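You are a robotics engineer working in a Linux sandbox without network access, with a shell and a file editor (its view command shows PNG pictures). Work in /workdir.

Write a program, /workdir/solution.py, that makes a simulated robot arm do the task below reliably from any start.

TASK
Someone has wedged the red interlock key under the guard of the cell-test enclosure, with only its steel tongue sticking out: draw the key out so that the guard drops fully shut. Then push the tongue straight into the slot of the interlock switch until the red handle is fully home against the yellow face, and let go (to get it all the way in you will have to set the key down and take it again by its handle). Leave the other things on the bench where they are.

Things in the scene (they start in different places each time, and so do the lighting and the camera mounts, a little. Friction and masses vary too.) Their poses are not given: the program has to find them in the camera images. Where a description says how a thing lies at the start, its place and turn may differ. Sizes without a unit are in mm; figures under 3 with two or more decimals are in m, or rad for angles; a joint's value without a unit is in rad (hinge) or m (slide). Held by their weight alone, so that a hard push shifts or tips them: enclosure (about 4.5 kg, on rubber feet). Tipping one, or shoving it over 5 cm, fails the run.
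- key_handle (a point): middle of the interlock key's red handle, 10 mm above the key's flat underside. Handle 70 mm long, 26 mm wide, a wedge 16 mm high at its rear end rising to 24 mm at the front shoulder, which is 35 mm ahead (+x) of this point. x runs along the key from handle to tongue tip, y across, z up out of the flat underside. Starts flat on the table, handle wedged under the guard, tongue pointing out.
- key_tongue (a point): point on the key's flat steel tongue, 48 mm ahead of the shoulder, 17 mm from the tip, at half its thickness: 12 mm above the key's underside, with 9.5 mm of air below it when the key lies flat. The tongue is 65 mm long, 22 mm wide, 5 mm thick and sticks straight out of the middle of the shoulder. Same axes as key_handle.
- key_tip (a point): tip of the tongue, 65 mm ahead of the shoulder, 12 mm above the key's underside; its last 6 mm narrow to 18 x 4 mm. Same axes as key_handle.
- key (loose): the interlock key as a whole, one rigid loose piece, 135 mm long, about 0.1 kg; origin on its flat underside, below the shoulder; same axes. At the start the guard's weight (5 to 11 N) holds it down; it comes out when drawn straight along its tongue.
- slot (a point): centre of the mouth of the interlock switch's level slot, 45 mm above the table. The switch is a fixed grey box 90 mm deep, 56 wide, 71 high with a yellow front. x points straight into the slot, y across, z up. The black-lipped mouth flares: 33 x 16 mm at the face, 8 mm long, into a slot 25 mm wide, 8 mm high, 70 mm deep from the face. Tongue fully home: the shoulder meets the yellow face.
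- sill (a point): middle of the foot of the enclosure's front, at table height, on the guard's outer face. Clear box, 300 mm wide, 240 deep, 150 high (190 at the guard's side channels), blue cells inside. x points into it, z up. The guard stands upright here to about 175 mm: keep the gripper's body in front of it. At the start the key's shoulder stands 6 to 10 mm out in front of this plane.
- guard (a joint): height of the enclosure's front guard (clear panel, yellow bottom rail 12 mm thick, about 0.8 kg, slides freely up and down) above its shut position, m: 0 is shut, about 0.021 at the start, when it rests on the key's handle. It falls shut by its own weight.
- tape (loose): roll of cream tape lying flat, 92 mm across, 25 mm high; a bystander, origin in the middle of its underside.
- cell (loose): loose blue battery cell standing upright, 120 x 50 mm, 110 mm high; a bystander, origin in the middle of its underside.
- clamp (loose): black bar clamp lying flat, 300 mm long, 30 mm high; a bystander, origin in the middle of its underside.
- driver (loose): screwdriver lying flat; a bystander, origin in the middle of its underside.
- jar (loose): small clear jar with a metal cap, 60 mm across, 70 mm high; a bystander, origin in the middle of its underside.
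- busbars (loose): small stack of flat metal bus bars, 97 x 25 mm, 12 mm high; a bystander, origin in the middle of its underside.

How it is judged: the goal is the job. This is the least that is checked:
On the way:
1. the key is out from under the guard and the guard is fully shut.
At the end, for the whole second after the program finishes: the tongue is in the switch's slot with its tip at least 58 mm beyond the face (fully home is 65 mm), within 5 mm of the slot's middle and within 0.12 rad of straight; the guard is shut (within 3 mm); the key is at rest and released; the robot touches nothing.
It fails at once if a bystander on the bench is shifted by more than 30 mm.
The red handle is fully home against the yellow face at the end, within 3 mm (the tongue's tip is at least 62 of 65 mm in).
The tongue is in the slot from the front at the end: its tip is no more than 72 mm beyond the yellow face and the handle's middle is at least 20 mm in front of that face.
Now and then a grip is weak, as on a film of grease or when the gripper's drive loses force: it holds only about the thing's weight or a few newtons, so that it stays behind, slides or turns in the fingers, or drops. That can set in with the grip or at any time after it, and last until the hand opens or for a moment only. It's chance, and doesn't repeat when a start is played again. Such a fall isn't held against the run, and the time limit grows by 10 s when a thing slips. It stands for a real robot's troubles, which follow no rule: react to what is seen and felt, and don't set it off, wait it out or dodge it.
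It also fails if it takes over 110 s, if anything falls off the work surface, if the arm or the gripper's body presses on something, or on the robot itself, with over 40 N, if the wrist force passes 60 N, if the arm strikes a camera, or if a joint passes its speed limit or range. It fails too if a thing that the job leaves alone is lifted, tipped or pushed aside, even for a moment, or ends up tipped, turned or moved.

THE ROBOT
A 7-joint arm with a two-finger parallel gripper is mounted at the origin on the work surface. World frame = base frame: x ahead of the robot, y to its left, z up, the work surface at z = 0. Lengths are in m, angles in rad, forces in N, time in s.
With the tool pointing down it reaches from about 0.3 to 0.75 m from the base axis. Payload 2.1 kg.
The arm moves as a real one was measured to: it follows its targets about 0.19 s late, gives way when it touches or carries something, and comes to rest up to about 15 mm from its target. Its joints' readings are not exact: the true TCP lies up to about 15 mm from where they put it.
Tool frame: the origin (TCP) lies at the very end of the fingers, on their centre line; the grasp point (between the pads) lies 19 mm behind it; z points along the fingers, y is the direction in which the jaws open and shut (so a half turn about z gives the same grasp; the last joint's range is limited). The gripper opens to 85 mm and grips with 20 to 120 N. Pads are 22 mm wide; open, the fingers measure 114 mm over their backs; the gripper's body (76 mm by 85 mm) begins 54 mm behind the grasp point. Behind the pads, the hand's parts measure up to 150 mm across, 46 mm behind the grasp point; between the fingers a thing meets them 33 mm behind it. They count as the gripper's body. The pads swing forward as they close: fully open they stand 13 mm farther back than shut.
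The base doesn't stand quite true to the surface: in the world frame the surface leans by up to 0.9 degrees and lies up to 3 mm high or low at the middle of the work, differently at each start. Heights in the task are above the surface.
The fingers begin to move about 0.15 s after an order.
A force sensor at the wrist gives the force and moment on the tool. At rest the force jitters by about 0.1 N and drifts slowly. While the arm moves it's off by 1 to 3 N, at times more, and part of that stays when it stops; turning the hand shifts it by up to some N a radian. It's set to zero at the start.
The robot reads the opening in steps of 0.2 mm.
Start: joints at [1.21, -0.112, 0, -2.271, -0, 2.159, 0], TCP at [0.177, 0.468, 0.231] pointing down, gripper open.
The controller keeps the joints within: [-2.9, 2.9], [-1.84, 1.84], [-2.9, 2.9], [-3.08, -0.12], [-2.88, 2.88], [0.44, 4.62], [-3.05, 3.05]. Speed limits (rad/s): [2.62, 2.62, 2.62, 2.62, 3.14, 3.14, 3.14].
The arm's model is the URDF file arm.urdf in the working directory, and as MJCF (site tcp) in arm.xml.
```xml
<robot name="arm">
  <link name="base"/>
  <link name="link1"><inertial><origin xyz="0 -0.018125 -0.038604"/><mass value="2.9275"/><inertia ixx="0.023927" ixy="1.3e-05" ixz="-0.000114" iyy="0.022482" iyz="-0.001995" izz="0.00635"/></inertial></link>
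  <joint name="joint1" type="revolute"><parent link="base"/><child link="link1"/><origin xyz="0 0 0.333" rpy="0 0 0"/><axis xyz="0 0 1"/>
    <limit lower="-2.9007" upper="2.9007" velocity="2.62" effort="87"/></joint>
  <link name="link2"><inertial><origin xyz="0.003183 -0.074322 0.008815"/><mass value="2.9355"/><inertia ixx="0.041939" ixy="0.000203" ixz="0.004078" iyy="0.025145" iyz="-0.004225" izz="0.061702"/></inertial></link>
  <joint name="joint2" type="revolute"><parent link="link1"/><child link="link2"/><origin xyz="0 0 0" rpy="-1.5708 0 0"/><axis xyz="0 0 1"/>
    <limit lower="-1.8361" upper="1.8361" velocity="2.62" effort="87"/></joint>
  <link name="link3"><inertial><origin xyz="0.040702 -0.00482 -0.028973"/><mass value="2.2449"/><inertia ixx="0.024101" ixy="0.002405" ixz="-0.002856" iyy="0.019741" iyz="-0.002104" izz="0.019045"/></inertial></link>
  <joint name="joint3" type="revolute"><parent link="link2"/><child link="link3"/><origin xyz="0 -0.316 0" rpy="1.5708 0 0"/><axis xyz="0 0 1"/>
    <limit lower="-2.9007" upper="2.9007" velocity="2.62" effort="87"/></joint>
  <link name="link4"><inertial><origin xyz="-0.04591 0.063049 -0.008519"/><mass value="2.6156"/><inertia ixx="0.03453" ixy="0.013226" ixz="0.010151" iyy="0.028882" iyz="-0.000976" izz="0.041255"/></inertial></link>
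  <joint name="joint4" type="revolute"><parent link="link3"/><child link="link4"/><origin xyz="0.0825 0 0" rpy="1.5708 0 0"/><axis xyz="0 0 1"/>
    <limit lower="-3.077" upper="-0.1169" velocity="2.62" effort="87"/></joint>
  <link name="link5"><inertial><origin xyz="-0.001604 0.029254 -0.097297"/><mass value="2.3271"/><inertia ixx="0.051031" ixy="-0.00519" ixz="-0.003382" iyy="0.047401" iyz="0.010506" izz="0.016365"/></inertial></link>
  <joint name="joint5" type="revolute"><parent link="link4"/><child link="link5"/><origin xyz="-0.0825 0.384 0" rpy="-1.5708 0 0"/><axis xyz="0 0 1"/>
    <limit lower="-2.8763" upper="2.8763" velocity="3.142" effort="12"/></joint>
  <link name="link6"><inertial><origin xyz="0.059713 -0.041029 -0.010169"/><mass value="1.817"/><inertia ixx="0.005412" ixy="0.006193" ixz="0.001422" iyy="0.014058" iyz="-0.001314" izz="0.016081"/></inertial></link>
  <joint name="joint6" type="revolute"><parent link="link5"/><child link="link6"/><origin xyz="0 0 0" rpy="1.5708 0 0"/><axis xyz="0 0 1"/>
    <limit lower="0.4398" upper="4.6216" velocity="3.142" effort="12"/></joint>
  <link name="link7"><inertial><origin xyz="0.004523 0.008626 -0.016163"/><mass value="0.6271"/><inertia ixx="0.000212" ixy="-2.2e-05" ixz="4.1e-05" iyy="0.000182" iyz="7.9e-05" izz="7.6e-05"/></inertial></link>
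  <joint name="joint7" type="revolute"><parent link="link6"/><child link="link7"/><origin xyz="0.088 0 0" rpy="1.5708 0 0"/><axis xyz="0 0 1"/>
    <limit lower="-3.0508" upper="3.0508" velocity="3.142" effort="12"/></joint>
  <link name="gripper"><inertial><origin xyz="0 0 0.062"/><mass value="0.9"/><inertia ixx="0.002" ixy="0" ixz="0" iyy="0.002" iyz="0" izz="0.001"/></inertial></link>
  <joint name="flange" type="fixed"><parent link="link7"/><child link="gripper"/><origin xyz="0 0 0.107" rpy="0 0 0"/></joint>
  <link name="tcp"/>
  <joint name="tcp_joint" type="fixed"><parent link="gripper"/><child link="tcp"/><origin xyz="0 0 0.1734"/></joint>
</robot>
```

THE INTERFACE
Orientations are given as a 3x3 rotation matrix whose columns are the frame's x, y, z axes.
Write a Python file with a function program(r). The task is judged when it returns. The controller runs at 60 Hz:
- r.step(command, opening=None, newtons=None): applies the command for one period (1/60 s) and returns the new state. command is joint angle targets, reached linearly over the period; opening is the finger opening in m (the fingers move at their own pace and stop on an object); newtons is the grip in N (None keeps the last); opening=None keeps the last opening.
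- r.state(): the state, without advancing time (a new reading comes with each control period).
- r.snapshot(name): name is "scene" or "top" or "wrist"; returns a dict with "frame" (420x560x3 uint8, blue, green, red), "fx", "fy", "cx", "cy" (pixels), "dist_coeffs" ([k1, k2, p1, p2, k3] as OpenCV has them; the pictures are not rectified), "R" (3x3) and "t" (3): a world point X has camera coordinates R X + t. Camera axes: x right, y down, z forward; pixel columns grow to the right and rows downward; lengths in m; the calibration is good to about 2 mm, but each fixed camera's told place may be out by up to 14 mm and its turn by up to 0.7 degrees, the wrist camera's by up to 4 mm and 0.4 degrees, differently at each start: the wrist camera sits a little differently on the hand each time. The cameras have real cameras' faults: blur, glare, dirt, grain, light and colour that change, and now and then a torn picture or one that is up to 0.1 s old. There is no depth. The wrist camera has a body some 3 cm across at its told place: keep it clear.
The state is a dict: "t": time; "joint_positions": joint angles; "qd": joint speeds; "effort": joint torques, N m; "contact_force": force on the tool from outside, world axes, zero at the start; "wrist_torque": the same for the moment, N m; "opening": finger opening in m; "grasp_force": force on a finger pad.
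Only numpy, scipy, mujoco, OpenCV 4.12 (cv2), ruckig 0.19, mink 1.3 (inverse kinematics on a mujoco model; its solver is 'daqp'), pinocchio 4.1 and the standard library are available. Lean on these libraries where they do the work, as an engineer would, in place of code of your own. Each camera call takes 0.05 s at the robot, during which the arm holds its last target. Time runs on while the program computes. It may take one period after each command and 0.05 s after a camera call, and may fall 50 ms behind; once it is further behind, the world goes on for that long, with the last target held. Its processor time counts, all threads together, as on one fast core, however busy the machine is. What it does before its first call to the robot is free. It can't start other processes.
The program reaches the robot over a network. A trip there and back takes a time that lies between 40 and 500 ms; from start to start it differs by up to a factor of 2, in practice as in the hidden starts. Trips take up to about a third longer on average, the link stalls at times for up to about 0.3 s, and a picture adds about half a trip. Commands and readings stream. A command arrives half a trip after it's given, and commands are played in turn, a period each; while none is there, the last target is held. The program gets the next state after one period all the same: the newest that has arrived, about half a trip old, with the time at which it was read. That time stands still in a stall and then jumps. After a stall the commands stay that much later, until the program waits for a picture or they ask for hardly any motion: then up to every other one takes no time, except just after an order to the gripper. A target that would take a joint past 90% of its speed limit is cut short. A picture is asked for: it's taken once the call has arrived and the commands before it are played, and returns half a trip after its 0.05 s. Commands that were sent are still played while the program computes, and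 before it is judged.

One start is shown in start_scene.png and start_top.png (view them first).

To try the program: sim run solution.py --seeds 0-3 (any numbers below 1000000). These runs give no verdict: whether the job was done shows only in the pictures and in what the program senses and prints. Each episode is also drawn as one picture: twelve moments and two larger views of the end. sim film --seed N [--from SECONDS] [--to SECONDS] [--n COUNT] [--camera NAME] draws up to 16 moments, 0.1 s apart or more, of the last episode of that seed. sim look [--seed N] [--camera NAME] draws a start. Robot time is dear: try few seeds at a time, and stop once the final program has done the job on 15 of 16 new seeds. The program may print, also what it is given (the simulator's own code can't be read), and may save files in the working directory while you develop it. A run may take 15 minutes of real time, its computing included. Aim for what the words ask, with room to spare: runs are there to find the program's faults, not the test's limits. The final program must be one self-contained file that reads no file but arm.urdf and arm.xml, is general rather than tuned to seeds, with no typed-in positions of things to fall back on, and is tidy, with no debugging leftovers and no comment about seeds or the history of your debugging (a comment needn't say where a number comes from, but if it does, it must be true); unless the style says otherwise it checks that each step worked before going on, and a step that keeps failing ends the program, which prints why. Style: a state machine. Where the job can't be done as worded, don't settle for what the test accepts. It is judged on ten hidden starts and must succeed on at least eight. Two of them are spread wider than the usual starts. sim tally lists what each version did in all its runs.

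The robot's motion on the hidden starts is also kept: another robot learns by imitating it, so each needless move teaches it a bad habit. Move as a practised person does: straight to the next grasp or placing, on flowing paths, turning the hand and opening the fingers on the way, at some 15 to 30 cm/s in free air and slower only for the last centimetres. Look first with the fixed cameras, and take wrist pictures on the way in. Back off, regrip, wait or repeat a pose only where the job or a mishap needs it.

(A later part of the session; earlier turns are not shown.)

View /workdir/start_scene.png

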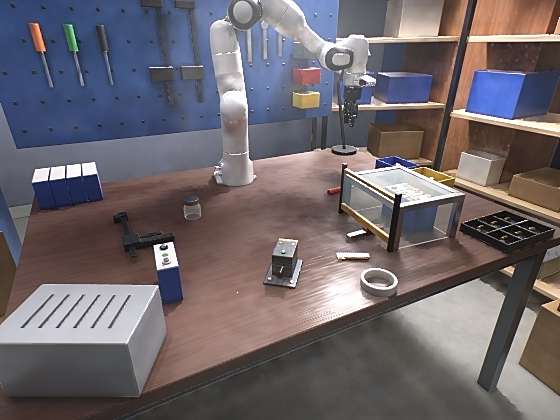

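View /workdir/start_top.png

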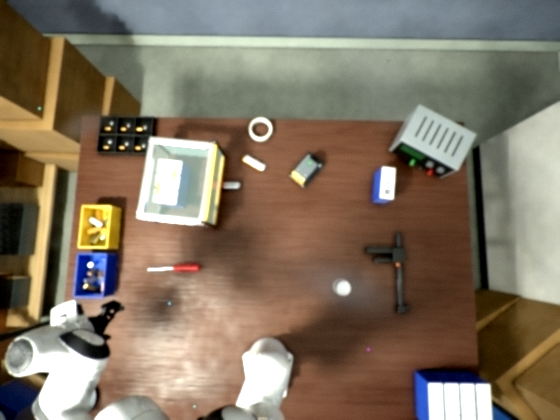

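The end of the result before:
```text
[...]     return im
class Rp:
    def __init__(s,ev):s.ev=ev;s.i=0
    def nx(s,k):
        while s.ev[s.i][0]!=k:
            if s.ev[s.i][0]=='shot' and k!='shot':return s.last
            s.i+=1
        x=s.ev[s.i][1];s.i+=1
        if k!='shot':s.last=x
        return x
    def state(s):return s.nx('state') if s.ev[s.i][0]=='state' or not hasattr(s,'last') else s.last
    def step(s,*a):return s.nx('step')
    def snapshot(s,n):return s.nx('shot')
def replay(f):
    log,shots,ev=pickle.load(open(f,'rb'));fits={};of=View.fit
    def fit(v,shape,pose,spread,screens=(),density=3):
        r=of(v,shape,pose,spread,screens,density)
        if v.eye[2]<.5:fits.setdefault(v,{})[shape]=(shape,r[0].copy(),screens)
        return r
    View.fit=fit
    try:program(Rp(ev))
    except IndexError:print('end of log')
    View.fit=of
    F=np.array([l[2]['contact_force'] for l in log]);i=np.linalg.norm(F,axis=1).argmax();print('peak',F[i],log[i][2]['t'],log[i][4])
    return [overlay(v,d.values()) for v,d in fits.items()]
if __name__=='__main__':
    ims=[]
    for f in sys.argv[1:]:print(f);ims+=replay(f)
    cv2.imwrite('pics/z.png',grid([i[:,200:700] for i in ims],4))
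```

```bash
cd /workdir && python - <<'EOF'
import pickle,numpy as np
np.set_printoptions(precision=3,suppress=True,linewidth=200)
log,shots,ev=pickle.load(open('data/run_24545696.pkl','rb'))
for i in range(0,len(log),6):
    c,o,s,g,n=log[i]
    if 11.5<s['t']<20.4:print(n[:6],'%.2f'%s['t'],g[6:],c-g[6:],np.array(s['joint_positions']))
qd=np.array([l[2]['qd'] for l in log]);i=np.abs(qd).max(1).argmax();print(log[i][2]['t'],qd[i])
EOF
python dev/replay.py data/run_24545696.pkl
```

View /workdir/pics/z.png

```text
draw_k 11.59 [-2.016  0.445  1.759 -2.601 -0.497  2.32  -2.552] [ 0.844 -0.819 -0.737 -0.257  1.121  0.15  -0.483] [-1.199  0.206  1.042 -2.343 -0.175  2.378 -2.298]
draw_k 11.69 [-2.121  0.447  1.856 -2.639 -0.53   2.321 -2.594] [ 0.913 -0.164 -0.907 -0.363  0.947  0.359 -0.441] [-1.315  0.18   1.151 -2.383 -0.166  2.386 -2.374]
draw_k 11.78 [-2.197  0.449  1.926 -2.667 -0.556  2.322 -2.624] [ 1.023 -0.395 -0.971 -0.388  1.078  0.296 -0.411] [-1.414  0.148  1.245 -2.415 -0.132  2.395 -2.455]
draw_k 11.89 [-2.217  0.449  1.939 -2.681 -0.578  2.331 -2.635] [ 1.02  -0.075 -1.013 -0.374  0.989  0.381 -0.4  ] [-1.518  0.059  1.35  -2.456 -0.006  2.402 -2.614]
draw_k 11.98 [-2.172  0.448  1.885 -2.683 -0.604  2.352 -2.624] [ 0.977 -0.111 -0.955 -0.372  1.026  0.353 -0.411] [-1.522 -0.037  1.359 -2.489  0.147  2.398 -2.773]
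draw_k 12.07 [-2.106  0.447  1.809 -2.682 -0.632  2.377 -2.606] [ 0.887 -0.089 -0.881 -0.373  1.053  0.36  -0.429] [-1.521 -0.13   1.358 -2.518  0.278  2.379 -2.896]
draw_k 12.18 [-2.041  0.446  1.734 -2.68  -0.66   2.401 -2.588] [ 0.879 -0.351 -0.739 -0.351  1.132  0.351 -0.447] [-1.521 -0.238  1.357 -2.546  0.389  2.357 -2.972]
draw_k 12.25 [-1.975  0.444  1.658 -2.679 -0.688  2.426 -2.571] [ 0.798 -0.307 -0.634 -0.223  1.061  0.366 -0.464] [-1.52  -0.293  1.357 -2.557  0.438  2.343 -2.99 ]
draw_k 12.37 [-1.909  0.443  1.582 -2.677 -0.716  2.451 -2.553] [ 0.557 -0.182 -0.499 -0.129  0.942  0.386 -0.482] [-1.517 -0.374  1.356 -2.578  0.512  2.32  -3.002]
draw_k 12.48 [-1.844  0.442  1.506 -2.676 -0.744  2.476 -2.535] [ 0.274 -0.06  -0.327 -0.079  0.796  0.304 -0.5  ] [-1.511 -0.428  1.353 -2.608  0.568  2.308 -3.007]
draw_k 12.55 [-1.778  0.44   1.431 -2.674 -0.772  2.501 -2.518] [-0.402  0.203 -0.439 -0.091  0.601  0.239 -0.517] [-1.508 -0.446  1.352 -2.624  0.59   2.306 -3.008]
draw_k 12.61 [-1.713  0.439  1.355 -2.672 -0.8    2.526 -2.5  ] [ 0.196  0.009 -0.109 -0.059  0.549  0.102 -0.155] [-1.508 -0.456  1.35  -2.634  0.605  2.305 -3.009]
draw_k 12.78 [-1.651  0.438  1.284 -2.671 -0.826  2.549 -2.484] [ 0.085 -0.3   -0.014 -0.003  0.45  -0.012 -0.044] [-1.506 -0.465  1.345 -2.653  0.632  2.304 -3.011]
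draw_k 12.85 [-1.618  0.437  1.245 -2.67  -0.84   2.562 -2.475] [ 0.015 -0.019 -0.007  0.014  0.229 -0.03   0.129] [-1.506 -0.463  1.345 -2.656  0.645  2.304 -3.014]
draw_k 12.98 [-1.613  0.437  1.24  -2.67  -0.842  2.563 -2.473] [ 0.001  0.009  0.001  0.013  0.043 -0.023 -0.005] [-1.512 -0.444  1.36  -2.655  0.648  2.34  -3.021]
find_k 14.02 [-1.614  0.437  1.241 -2.67  -0.842  2.563 -2.474] [-0.017  0.016  0.022  0.01  -0.138 -0.031  0.001] [-1.621  0.441  1.251 -2.673 -0.851  2.558 -2.488]
find_k 14.12 [-1.633  0.435  1.263 -2.672 -0.833  2.557 -2.48 ] [-0.051 -0.026  0.056 -0.009  0.025 -0.022 -0.018] [-1.621  0.444  1.251 -2.669 -0.862  2.557 -2.488]
find_k 14.22 [-1.692  0.429  1.33  -2.676 -0.805  2.539 -2.498] [-0.076 -0.051  0.087 -0.02   0.052 -0.021 -0.041] [-1.621  0.444  1.251 -2.667 -0.866  2.556 -2.488]
find_k 14.32 [-1.774  0.421  1.423 -2.683 -0.767  2.515 -2.523] [-0.073 -0.045  0.084 -0.018  0.052 -0.02  -0.041] [-1.621  0.444  1.251 -2.666 -0.867  2.556 -2.488]
find_k 14.44 [-1.859  0.416  1.517 -2.693 -0.736  2.495 -2.544] [-0.081 -0.033  0.08  -0.027  0.037 -0.009 -0.033] [-1.621  0.444  1.251 -2.666 -0.868  2.556 -2.488]
find_k 14.51 [-1.951  0.419  1.608 -2.714 -0.725  2.489 -2.554] [-0.094 -0.015  0.082 -0.037  0.014  0.001 -0.021] [-1.621  0.444  1.251 -2.666 -0.868  2.556 -2.488]
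find_k 14.63 [-2.056  0.427  1.707 -2.744 -0.728  2.493 -2.555] [-0.106  0.018  0.084 -0.045 -0.028  0.023  0.013] [-1.621  0.444  1.251 -2.666 -0.894  2.555 -2.488]
find_k 14.71 [-2.166  0.435  1.809 -2.776 -0.732  2.498 -2.556] [-0.102  0.022  0.08  -0.046 -0.033  0.029  0.016] [-1.625  0.444  1.256 -2.666 -0.879  2.553 -2.484]
find_k 14.81 [-2.266  0.443  1.903 -2.806 -0.735  2.502 -2.557] [-0.073  0.017  0.056 -0.035 -0.017  0.028 -0.009] [-1.662  0.441  1.299 -2.668 -0.837  2.539 -2.491]
find_k 14.92 [-2.325  0.448  1.958 -2.823 -0.738  2.504 -2.557] [-0.027  0.003  0.022 -0.018  0.016  0.026 -0.021] [-1.735  0.429  1.385 -2.675 -0.789  2.516 -2.513]
find_k 15.02 [-2.34   0.449  1.971 -2.827 -0.738  2.505 -2.557] [-0.011  0.001  0.005 -0.012  0.022  0.025 -0.024] [-1.812  0.419  1.475 -2.682 -0.751  2.496 -2.532]
find_k 15.12 [-2.34   0.449  1.971 -2.827 -0.738  2.505 -2.557] [-0.02   0.007  0.01  -0.016  0.021  0.024 -0.026] [-1.903  0.413  1.57  -2.7   -0.734  2.488 -2.543]
take_h 16.18 [-2.34   0.449  1.971 -2.828 -0.739  2.505 -2.556] [-0.024  0.009  0.009 -0.022  0.006  0.029 -0.01 ] [-2.337  0.453  1.97  -2.827 -0.738  2.5   -2.555]
take_h 16.27 [-2.342  0.449  1.969 -2.835 -0.748  2.511 -2.543] [-0.023  0.023 -0.007 -0.039 -0.04   0.035  0.037] [-2.337  0.453  1.97  -2.827 -0.738  2.5   -2.555]
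take_h 16.36 [-2.348  0.448  1.965 -2.855 -0.774  2.526 -2.509] [-0.024  0.03  -0.016 -0.051 -0.052  0.04   0.052] [-2.337  0.453  1.97  -2.827 -0.738  2.5   -2.555]
take_h 16.48 [-2.358  0.447  1.958 -2.887 -0.814  2.55  -2.454] [-0.026  0.025 -0.016 -0.055 -0.057  0.043  0.063] [-2.337  0.453  1.97  -2.827 -0.738  2.5   -2.555]
take_h 16.58 [-2.369  0.445  1.949 -2.923 -0.859  2.578 -2.392] [-0.021 -0.008 -0.014 -0.042 -0.051  0.052  0.06 ] [-2.337  0.453  1.97  -2.827 -0.738  2.5   -2.555]
take_h 16.66 [-2.378  0.444  1.943 -2.953 -0.897  2.6   -2.341] [-0.014 -0.036 -0.01  -0.024 -0.038  0.056  0.045] [-2.337  0.453  1.97  -2.827 -0.738  2.5   -2.555]
take_h 16.76 [-2.375  0.442  1.93  -2.969 -0.924  2.615 -2.308] [ 0.015 -0.04  -0.033 -0.009 -0.038  0.052  0.038] [-2.337  0.453  1.97  -2.827 -0.738  2.501 -2.555]
take_h 16.85 [-2.338  0.438  1.883 -2.969 -0.956  2.627 -2.28 ] [ 0.052 -0.045 -0.064  0.007 -0.047  0.047  0.041] [-2.34   0.453  1.97  -2.831 -0.739  2.504 -2.554]
take_h 16.94 [-2.281  0.432  1.817 -2.962 -0.993  2.639 -2.253] [ 0.048 -0.046 -0.06   0.01  -0.049  0.045  0.04 ] [-2.344  0.454  1.97  -2.84  -0.745  2.51  -2.545]
take_h 17.08 [-2.223  0.426  1.751 -2.955 -1.03   2.652 -2.227] [ 0.047 -0.046 -0.059  0.009 -0.048  0.045  0.04 ] [-2.35   0.457  1.965 -2.863 -0.774  2.524 -2.506]
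take_h 17.18 [-2.166  0.42   1.684 -2.948 -1.068  2.664 -2.2  ] [ 0.049 -0.047 -0.059  0.008 -0.046  0.046  0.04 ] [-2.357  0.458  1.957 -2.892 -0.812  2.544 -2.455]
take_h 17.23 [-2.113  0.414  1.623 -2.941 -1.102  2.675 -2.176] [ 0.033 -0.042 -0.044  0.005 -0.037  0.045  0.032] [-2.361  0.458  1.953 -2.906 -0.83   2.554 -2.431]
take_h 17.38 [-2.091  0.412  1.597 -2.938 -1.117  2.68  -2.165] [ 0.001 -0.036 -0.011  0.    -0.022  0.04   0.019] [-2.376  0.45   1.94  -2.954 -0.891  2.596 -2.35 ]
take_h 17.48 [-2.089  0.412  1.595 -2.938 -1.117  2.68  -2.165] [ 0.007 -0.039 -0.013  0.001 -0.02   0.039  0.02 ] [-2.375  0.44   1.927 -2.969 -0.92   2.617 -2.317]
take_h 17.57 [-2.089  0.412  1.595 -2.938 -1.117  2.68  -2.165] [ 0.009 -0.039 -0.014  0.001 -0.021  0.039  0.021] [-2.35   0.431  1.888 -2.971 -0.952  2.631 -2.292]
take_h 17.68 [-2.089  0.412  1.595 -2.938 -1.117  2.68  -2.165] [ 0.009 -0.039 -0.014  0.001 -0.021  0.039  0.021] [-2.304  0.424  1.829 -2.968 -0.99   2.644 -2.266]
take_h 17.78 [-2.089  0.412  1.595 -2.938 -1.117  2.68  -2.165] [ 0.009 -0.039 -0.014  0.001 -0.021  0.039  0.021] [-2.248  0.419  1.761 -2.961 -1.031  2.657 -2.237]
take_h 17.88 [-2.089  0.412  1.595 -2.938 -1.117  2.68  -2.165] [ 0.009 -0.039 -0.014  0.001 -0.021  0.039  0.021] [-2.192  0.414  1.7   -2.951 -1.058  2.666 -2.214]
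take_h 17.98 [-2.089  0.412  1.595 -2.938 -1.117  2.68  -2.165] [ 0.009 -0.039 -0.014  0.001 -0.021  0.039  0.021] [-2.138  0.408  1.647 -2.936 -1.077  2.672 -2.195]
take_h 18.05 [-2.089  0.412  1.595 -2.938 -1.117  2.68  -2.165] [ 0.009 -0.039 -0.014  0.001 -0.021  0.039  0.021] [-2.116  0.405  1.627 -2.93  -1.086  2.675 -2.187]
take_h 18.15 [-2.089  0.412  1.595 -2.938 -1.117  2.68  -2.165] [ 0.009 -0.039 -0.014  0.001 -0.021  0.039  0.021] [-2.102  0.403  1.613 -2.928 -1.096  2.677 -2.179]
take_h 18.27 [-2.089  0.412  1.595 -2.938 -1.117  2.68  -2.165] [ 0.009 -0.039 -0.014  0.001 -0.021  0.039  0.021] [-2.095  0.402  1.606 -2.927 -1.1    2.678 -2.176]
line_u 18.39 [-2.089  0.412  1.595 -2.938 -1.117  2.68  -2.165] [ 0.007 -0.037 -0.012  0.002 -0.018  0.037  0.017] [-2.093  0.402  1.605 -2.926 -1.103  2.681 -2.174]
line_u 18.48 [-2.093  0.412  1.601 -2.935 -1.11   2.678 -2.175] [-0.024  0.015  0.021  0.011  0.022 -0.019 -0.039] [-2.093  0.402  1.605 -2.926 -1.103  2.682 -2.174]
line_u 18.57 [-2.107  0.413  1.622 -2.926 -1.082  2.668 -2.216] [-0.042  0.043  0.043  0.018  0.04  -0.05  -0.071] [-2.093  0.402  1.605 -2.926 -1.103  2.682 -2.174]
line_u 18.68 [-2.13   0.415  1.659 -2.909 -1.034  2.651 -2.286] [-0.043  0.036  0.052  0.022  0.049 -0.053 -0.084] [-2.093  0.402  1.605 -2.926 -1.103  2.682 -2.174]
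line_u 18.79 [-2.158  0.417  1.702 -2.89  -0.977  2.631 -2.367] [-0.037  0.023  0.049  0.02   0.051 -0.046 -0.083] [-2.093  0.402  1.605 -2.926 -1.103  2.682 -2.174]
line_u 18.88 [-2.184  0.42   1.743 -2.872 -0.924  2.611 -2.444] [-0.027 -0.019  0.044  0.019  0.052 -0.024 -0.074] [-2.093  0.402  1.605 -2.926 -1.103  2.682 -2.174]
line_u 18.98 [-2.202  0.421  1.772 -2.859 -0.886  2.598 -2.498] [-0.018 -0.028  0.029  0.011  0.04  -0.013 -0.051] [-2.093  0.402  1.605 -2.926 -1.103  2.682 -2.174]
line_u 19.06 [-2.21   0.422  1.783 -2.854 -0.871  2.593 -2.52 ] [-0.012 -0.025  0.018  0.005  0.027 -0.009 -0.029] [-2.093  0.402  1.605 -2.926 -1.103  2.682 -2.174]
line_u 19.18 [-2.21   0.422  1.784 -2.853 -0.87   2.592 -2.522] [-0.012 -0.028  0.018  0.008  0.027 -0.009 -0.025] [-2.102  0.41   1.619 -2.924 -1.093  2.67  -2.198]
push_i 20.18 [-2.21   0.422  1.784 -2.853 -0.87   2.592 -2.522] [-0.013 -0.021  0.018  0.008  0.028 -0.01  -0.027] [-2.208  0.411  1.786 -2.851 -0.87   2.594 -2.52 ]
push_i 20.29 [-2.201  0.421  1.778 -2.85  -0.869  2.592 -2.52 ] [ 0.033 -0.028 -0.013  0.023  0.027 -0.012 -0.005] [-2.208  0.411  1.786 -2.851 -0.87   2.594 -2.52 ]
push_i 20.38 [-2.169  0.419  1.756 -2.837 -0.866  2.59  -2.515] [ 0.042 -0.025 -0.025  0.025  0.022 -0.011  0.009] [-2.208  0.411  1.786 -2.851 -0.87   2.594 -2.52 ]
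11.9833 [ 0.025 -1.12  -0.005 -0.374  1.711 -0.176 -1.803]
data/run_24545696.pkl
key [ 0.6131  0.0714  0.0087 -1.53   -0.0018] 0.98
take [ 0.0009  0.0007  0.0016 -0.0007] 0.002 0.01991
guard 0.92 0.02 0.91
key [ 0.314  -0.0605  0.0017 -0.3964  0.0115] 0.96
sight [0.0023 0.0011 0.006  0.0486] 0.83 dz 0.013
take [ 0.007  -0.0032  0.0022 -0.0038] -0.006 0.024978
line_up [-0.0022 -0.0044 -0.0067 -0.0034] -0.014 0.0059 0.9
push 4 -0.0012 4.5 [ 0.0012 -0.0017 -0.0001 -0.0019]
inspect [ 0.0004  0.0013 -0.0014 -0.0019] -0.008 1.0
25.1 s: done, the guard is shut and the key is home
peak [-7.1567 -3.144  29.0295] 18.3583 take_handle
```

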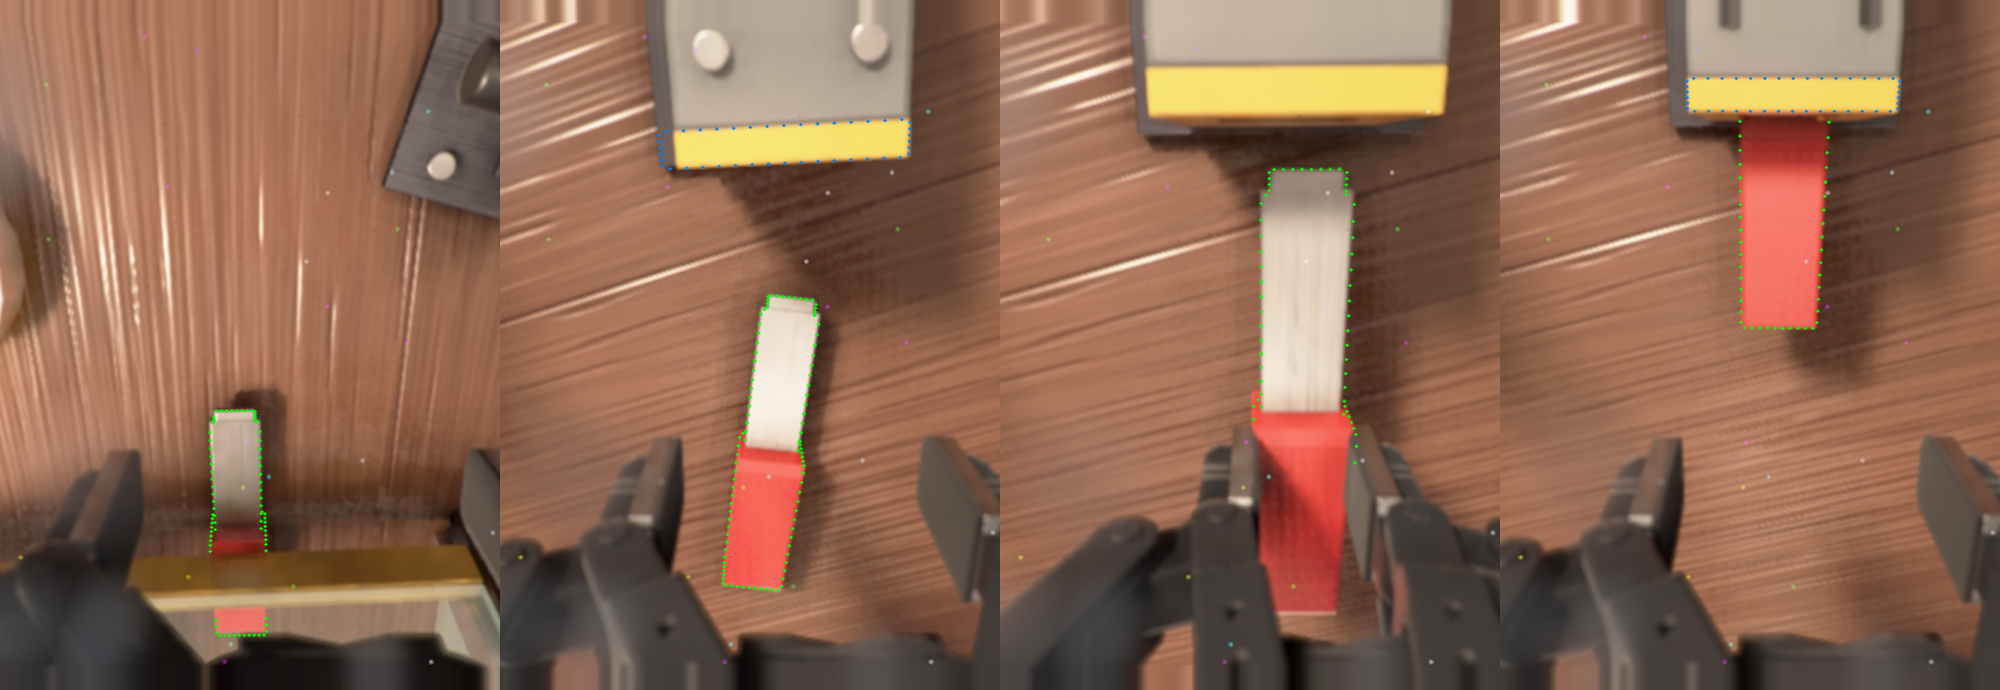

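```bash
cd /workdir && python - <<'EOF'
import pickle,numpy as np
np.set_printoptions(precision=3,suppress=True,linewidth=200)
log,shots,ev=pickle.load(open('data/run_24545696.pkl','rb'))
for i in range(0,len(log),5):
    c,o,s,g,n=log[i]
    if 9.2<s['t']<12.2:print(n[:6],'%.2f'%s['t'],g[:4],g[6:],c)
EOF
```

```text
draw_k 9.26 [ 0.619 -0.055  0.016 -1.531] [-0.123  0.572  0.013 -1.925  0.12   2.481 -1.818] [-0.136  0.564  0.02  -1.911  0.105  2.448 -1.829]
draw_k 9.30 [ 0.619 -0.057  0.02  -1.531] [-0.126  0.565  0.013 -1.923  0.119  2.472 -1.821] [-0.13   0.524  0.016 -1.933  0.104  2.432 -1.825]
draw_k 9.42 [ 0.619 -0.057  0.028 -1.531] [-0.127  0.55   0.012 -1.922  0.118  2.456 -1.819] [-0.128  0.487  0.01  -1.954  0.1    2.417 -1.809]
draw_k 9.50 [ 0.619 -0.057  0.041 -1.531] [-0.126  0.527  0.011 -1.921  0.116  2.433 -1.816] [-0.124  0.452  0.004 -1.963  0.095  2.392 -1.793]
draw_k 9.54 [ 0.619 -0.057  0.056 -1.531] [-0.126  0.499  0.01  -1.92   0.114  2.403 -1.813] [-0.121  0.427  0.001 -1.958  0.093  2.362 -1.789]
draw_k 9.67 [ 0.619 -0.057  0.073 -1.531] [-0.125  0.469  0.009 -1.919  0.111  2.372 -1.809] [-0.119  0.415 -0.002 -1.938  0.091  2.328 -1.785]
draw_k 9.76 [ 0.618 -0.057  0.088 -1.528] [-0.13   0.442  0.012 -1.92   0.107  2.344 -1.807] [-0.148  0.397  0.027 -1.936  0.079  2.306 -1.789]
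draw_k 9.83 [ 0.616 -0.058  0.099 -1.514] [-0.154  0.422  0.034 -1.928  0.098  2.323 -1.815] [-0.203  0.361  0.082 -1.976  0.06   2.306 -1.823]
draw_k 9.92 [ 0.61  -0.058  0.106 -1.485] [-0.203  0.41   0.079 -1.945  0.081  2.31  -1.832] [-0.268  0.333  0.147 -2.015  0.032  2.31  -1.86 ]
draw_k 9.98 [ 0.601 -0.059  0.109 -1.441] [-0.277  0.406  0.147 -1.971  0.057  2.305 -1.861] [-0.355  0.312  0.232 -2.06  -0.005  2.338 -1.895]
draw_k 10.07 [ 0.59  -0.059  0.11  -1.389] [-0.366  0.408  0.23  -2.004  0.028  2.305 -1.897] [-0.44   0.294  0.317 -2.1   -0.039  2.37  -1.93 ]
draw_k 10.16 [ 0.58  -0.06   0.11  -1.335] [-0.458  0.41   0.315 -2.037 -0.001  2.306 -1.933] [-0.525  0.277  0.4   -2.133 -0.069  2.375 -1.965]
draw_k 10.27 [ 0.569 -0.061  0.11  -1.281] [-0.549  0.412  0.4   -2.07  -0.03   2.307 -1.969] [-0.615  0.261  0.486 -2.167 -0.096  2.381 -2.002]
draw_k 10.29 [ 0.558 -0.062  0.11  -1.227] [-0.641  0.414  0.485 -2.103 -0.059  2.308 -2.006] [-0.705  0.247  0.571 -2.202 -0.12   2.386 -2.041]
draw_k 10.37 [ 0.547 -0.063  0.11  -1.174] [-0.733  0.416  0.57  -2.136 -0.088  2.308 -2.042] [-0.796  0.232  0.657 -2.235 -0.141  2.391 -2.083]
draw_k 10.47 [ 0.536 -0.063  0.11  -1.12 ] [-0.824  0.418  0.655 -2.17  -0.118  2.309 -2.079] [-0.888  0.218  0.744 -2.268 -0.159  2.396 -2.126]
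draw_k 10.59 [ 0.525 -0.064  0.11  -1.066] [-0.916  0.42   0.74  -2.203 -0.147  2.31  -2.115] [-0.98   0.204  0.83  -2.301 -0.173  2.401 -2.173]
draw_k 10.62 [ 0.514 -0.065  0.11  -1.012] [-1.008  0.422  0.824 -2.236 -0.176  2.311 -2.151] [-1.073  0.189  0.918 -2.334 -0.183  2.405 -2.222]
draw_k 10.69 [ 0.503 -0.066  0.11  -0.958] [-1.099  0.424  0.909 -2.269 -0.205  2.312 -2.188] [-1.167  0.172  1.006 -2.366 -0.188  2.411 -2.275]
draw_k 10.84 [ 0.493 -0.067  0.11  -0.905] [-1.191  0.426  0.994 -2.302 -0.234  2.313 -2.224] [-1.262  0.151  1.095 -2.398 -0.186  2.416 -2.332]
draw_k 10.91 [ 0.482 -0.067  0.11  -0.851] [-1.283  0.428  1.079 -2.335 -0.263  2.314 -2.261] [-1.358  0.12   1.187 -2.431 -0.155  2.423 -2.406]
draw_k 10.97 [ 0.471 -0.068  0.11  -0.797] [-1.374  0.43   1.164 -2.369 -0.293  2.314 -2.297] [-1.456  0.073  1.282 -2.464 -0.106  2.43  -2.492]
draw_k 11.03 [ 0.46  -0.069  0.11  -0.743] [-1.466  0.432  1.249 -2.402 -0.322  2.315 -2.333] [-1.551 -0.012  1.381 -2.498 -0.035  2.439 -2.598]
draw_k 11.17 [ 0.449 -0.07   0.11  -0.689] [-1.558  0.434  1.334 -2.435 -0.351  2.316 -2.37 ] [-1.568 -0.264  1.432 -2.533  0.177  2.439 -2.776]
draw_k 11.27 [ 0.438 -0.071  0.11  -0.636] [-1.649  0.437  1.419 -2.468 -0.38   2.317 -2.406] [-1.513 -0.289  1.365 -2.543  0.286  2.403 -2.913]
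draw_k 11.31 [ 0.427 -0.071  0.11  -0.582] [-1.741  0.439  1.504 -2.501 -0.409  2.318 -2.443] [-1.518 -0.387  1.37  -2.559  0.433  2.34  -3.035]
draw_k 11.38 [ 0.417 -0.072  0.11  -0.528] [-1.833  0.441  1.589 -2.535 -0.439  2.319 -2.479] [-1.28   0.583  0.996 -2.62   0.135  2.638 -3.035]
draw_k 11.51 [ 0.406 -0.073  0.11  -0.474] [-1.924  0.443  1.674 -2.568 -0.468  2.319 -2.515] [-1.798 -1.007  1.71  -2.47   0.752  2.015 -3.035]
draw_k 11.59 [ 0.395 -0.074  0.11  -0.42 ] [-2.016  0.445  1.759 -2.601 -0.497  2.32  -2.552] [-1.172 -0.374  1.021 -2.858  0.624  2.471 -3.035]
draw_k 11.68 [ 0.384 -0.074  0.11  -0.368] [-2.105  0.447  1.841 -2.633 -0.525  2.321 -2.587] [-1.851 -1.103  1.737 -2.308  0.891  1.902 -3.035]
draw_k 11.76 [ 0.376 -0.075  0.11  -0.326] [-2.176  0.448  1.907 -2.659 -0.548  2.322 -2.616] [-1.197  0.272  0.94  -3.05   0.439  2.683 -3.035]
draw_k 11.82 [ 0.37  -0.076  0.109 -0.299] [-2.216  0.449  1.942 -2.676 -0.566  2.325 -2.632] [-1.851 -1.415  1.779 -2.229  1.011  1.787 -3.035]
draw_k 11.93 [ 0.368 -0.076  0.104 -0.286] [-2.207  0.449  1.927 -2.683 -0.586  2.337 -2.633] [-1.195  0.351  0.929 -3.055  0.417  2.707 -3.035]
draw_k 11.98 [ 0.367 -0.076  0.096 -0.283] [-2.161  0.448  1.872 -2.683 -0.609  2.356 -2.621] [-1.844 -1.489  1.788 -2.286  1.037  1.771 -3.035]
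draw_k 12.07 [ 0.367 -0.076  0.088 -0.283] [-2.106  0.447  1.809 -2.682 -0.632  2.377 -2.606] [-1.219  0.358  0.928 -3.055  0.42   2.737 -3.035]
draw_k 12.17 [ 0.367 -0.076  0.08  -0.283] [-2.051  0.446  1.746 -2.681 -0.655  2.397 -2.591] [-1.861 -0.751  1.703 -2.389  0.901  2.176 -3.035]
```

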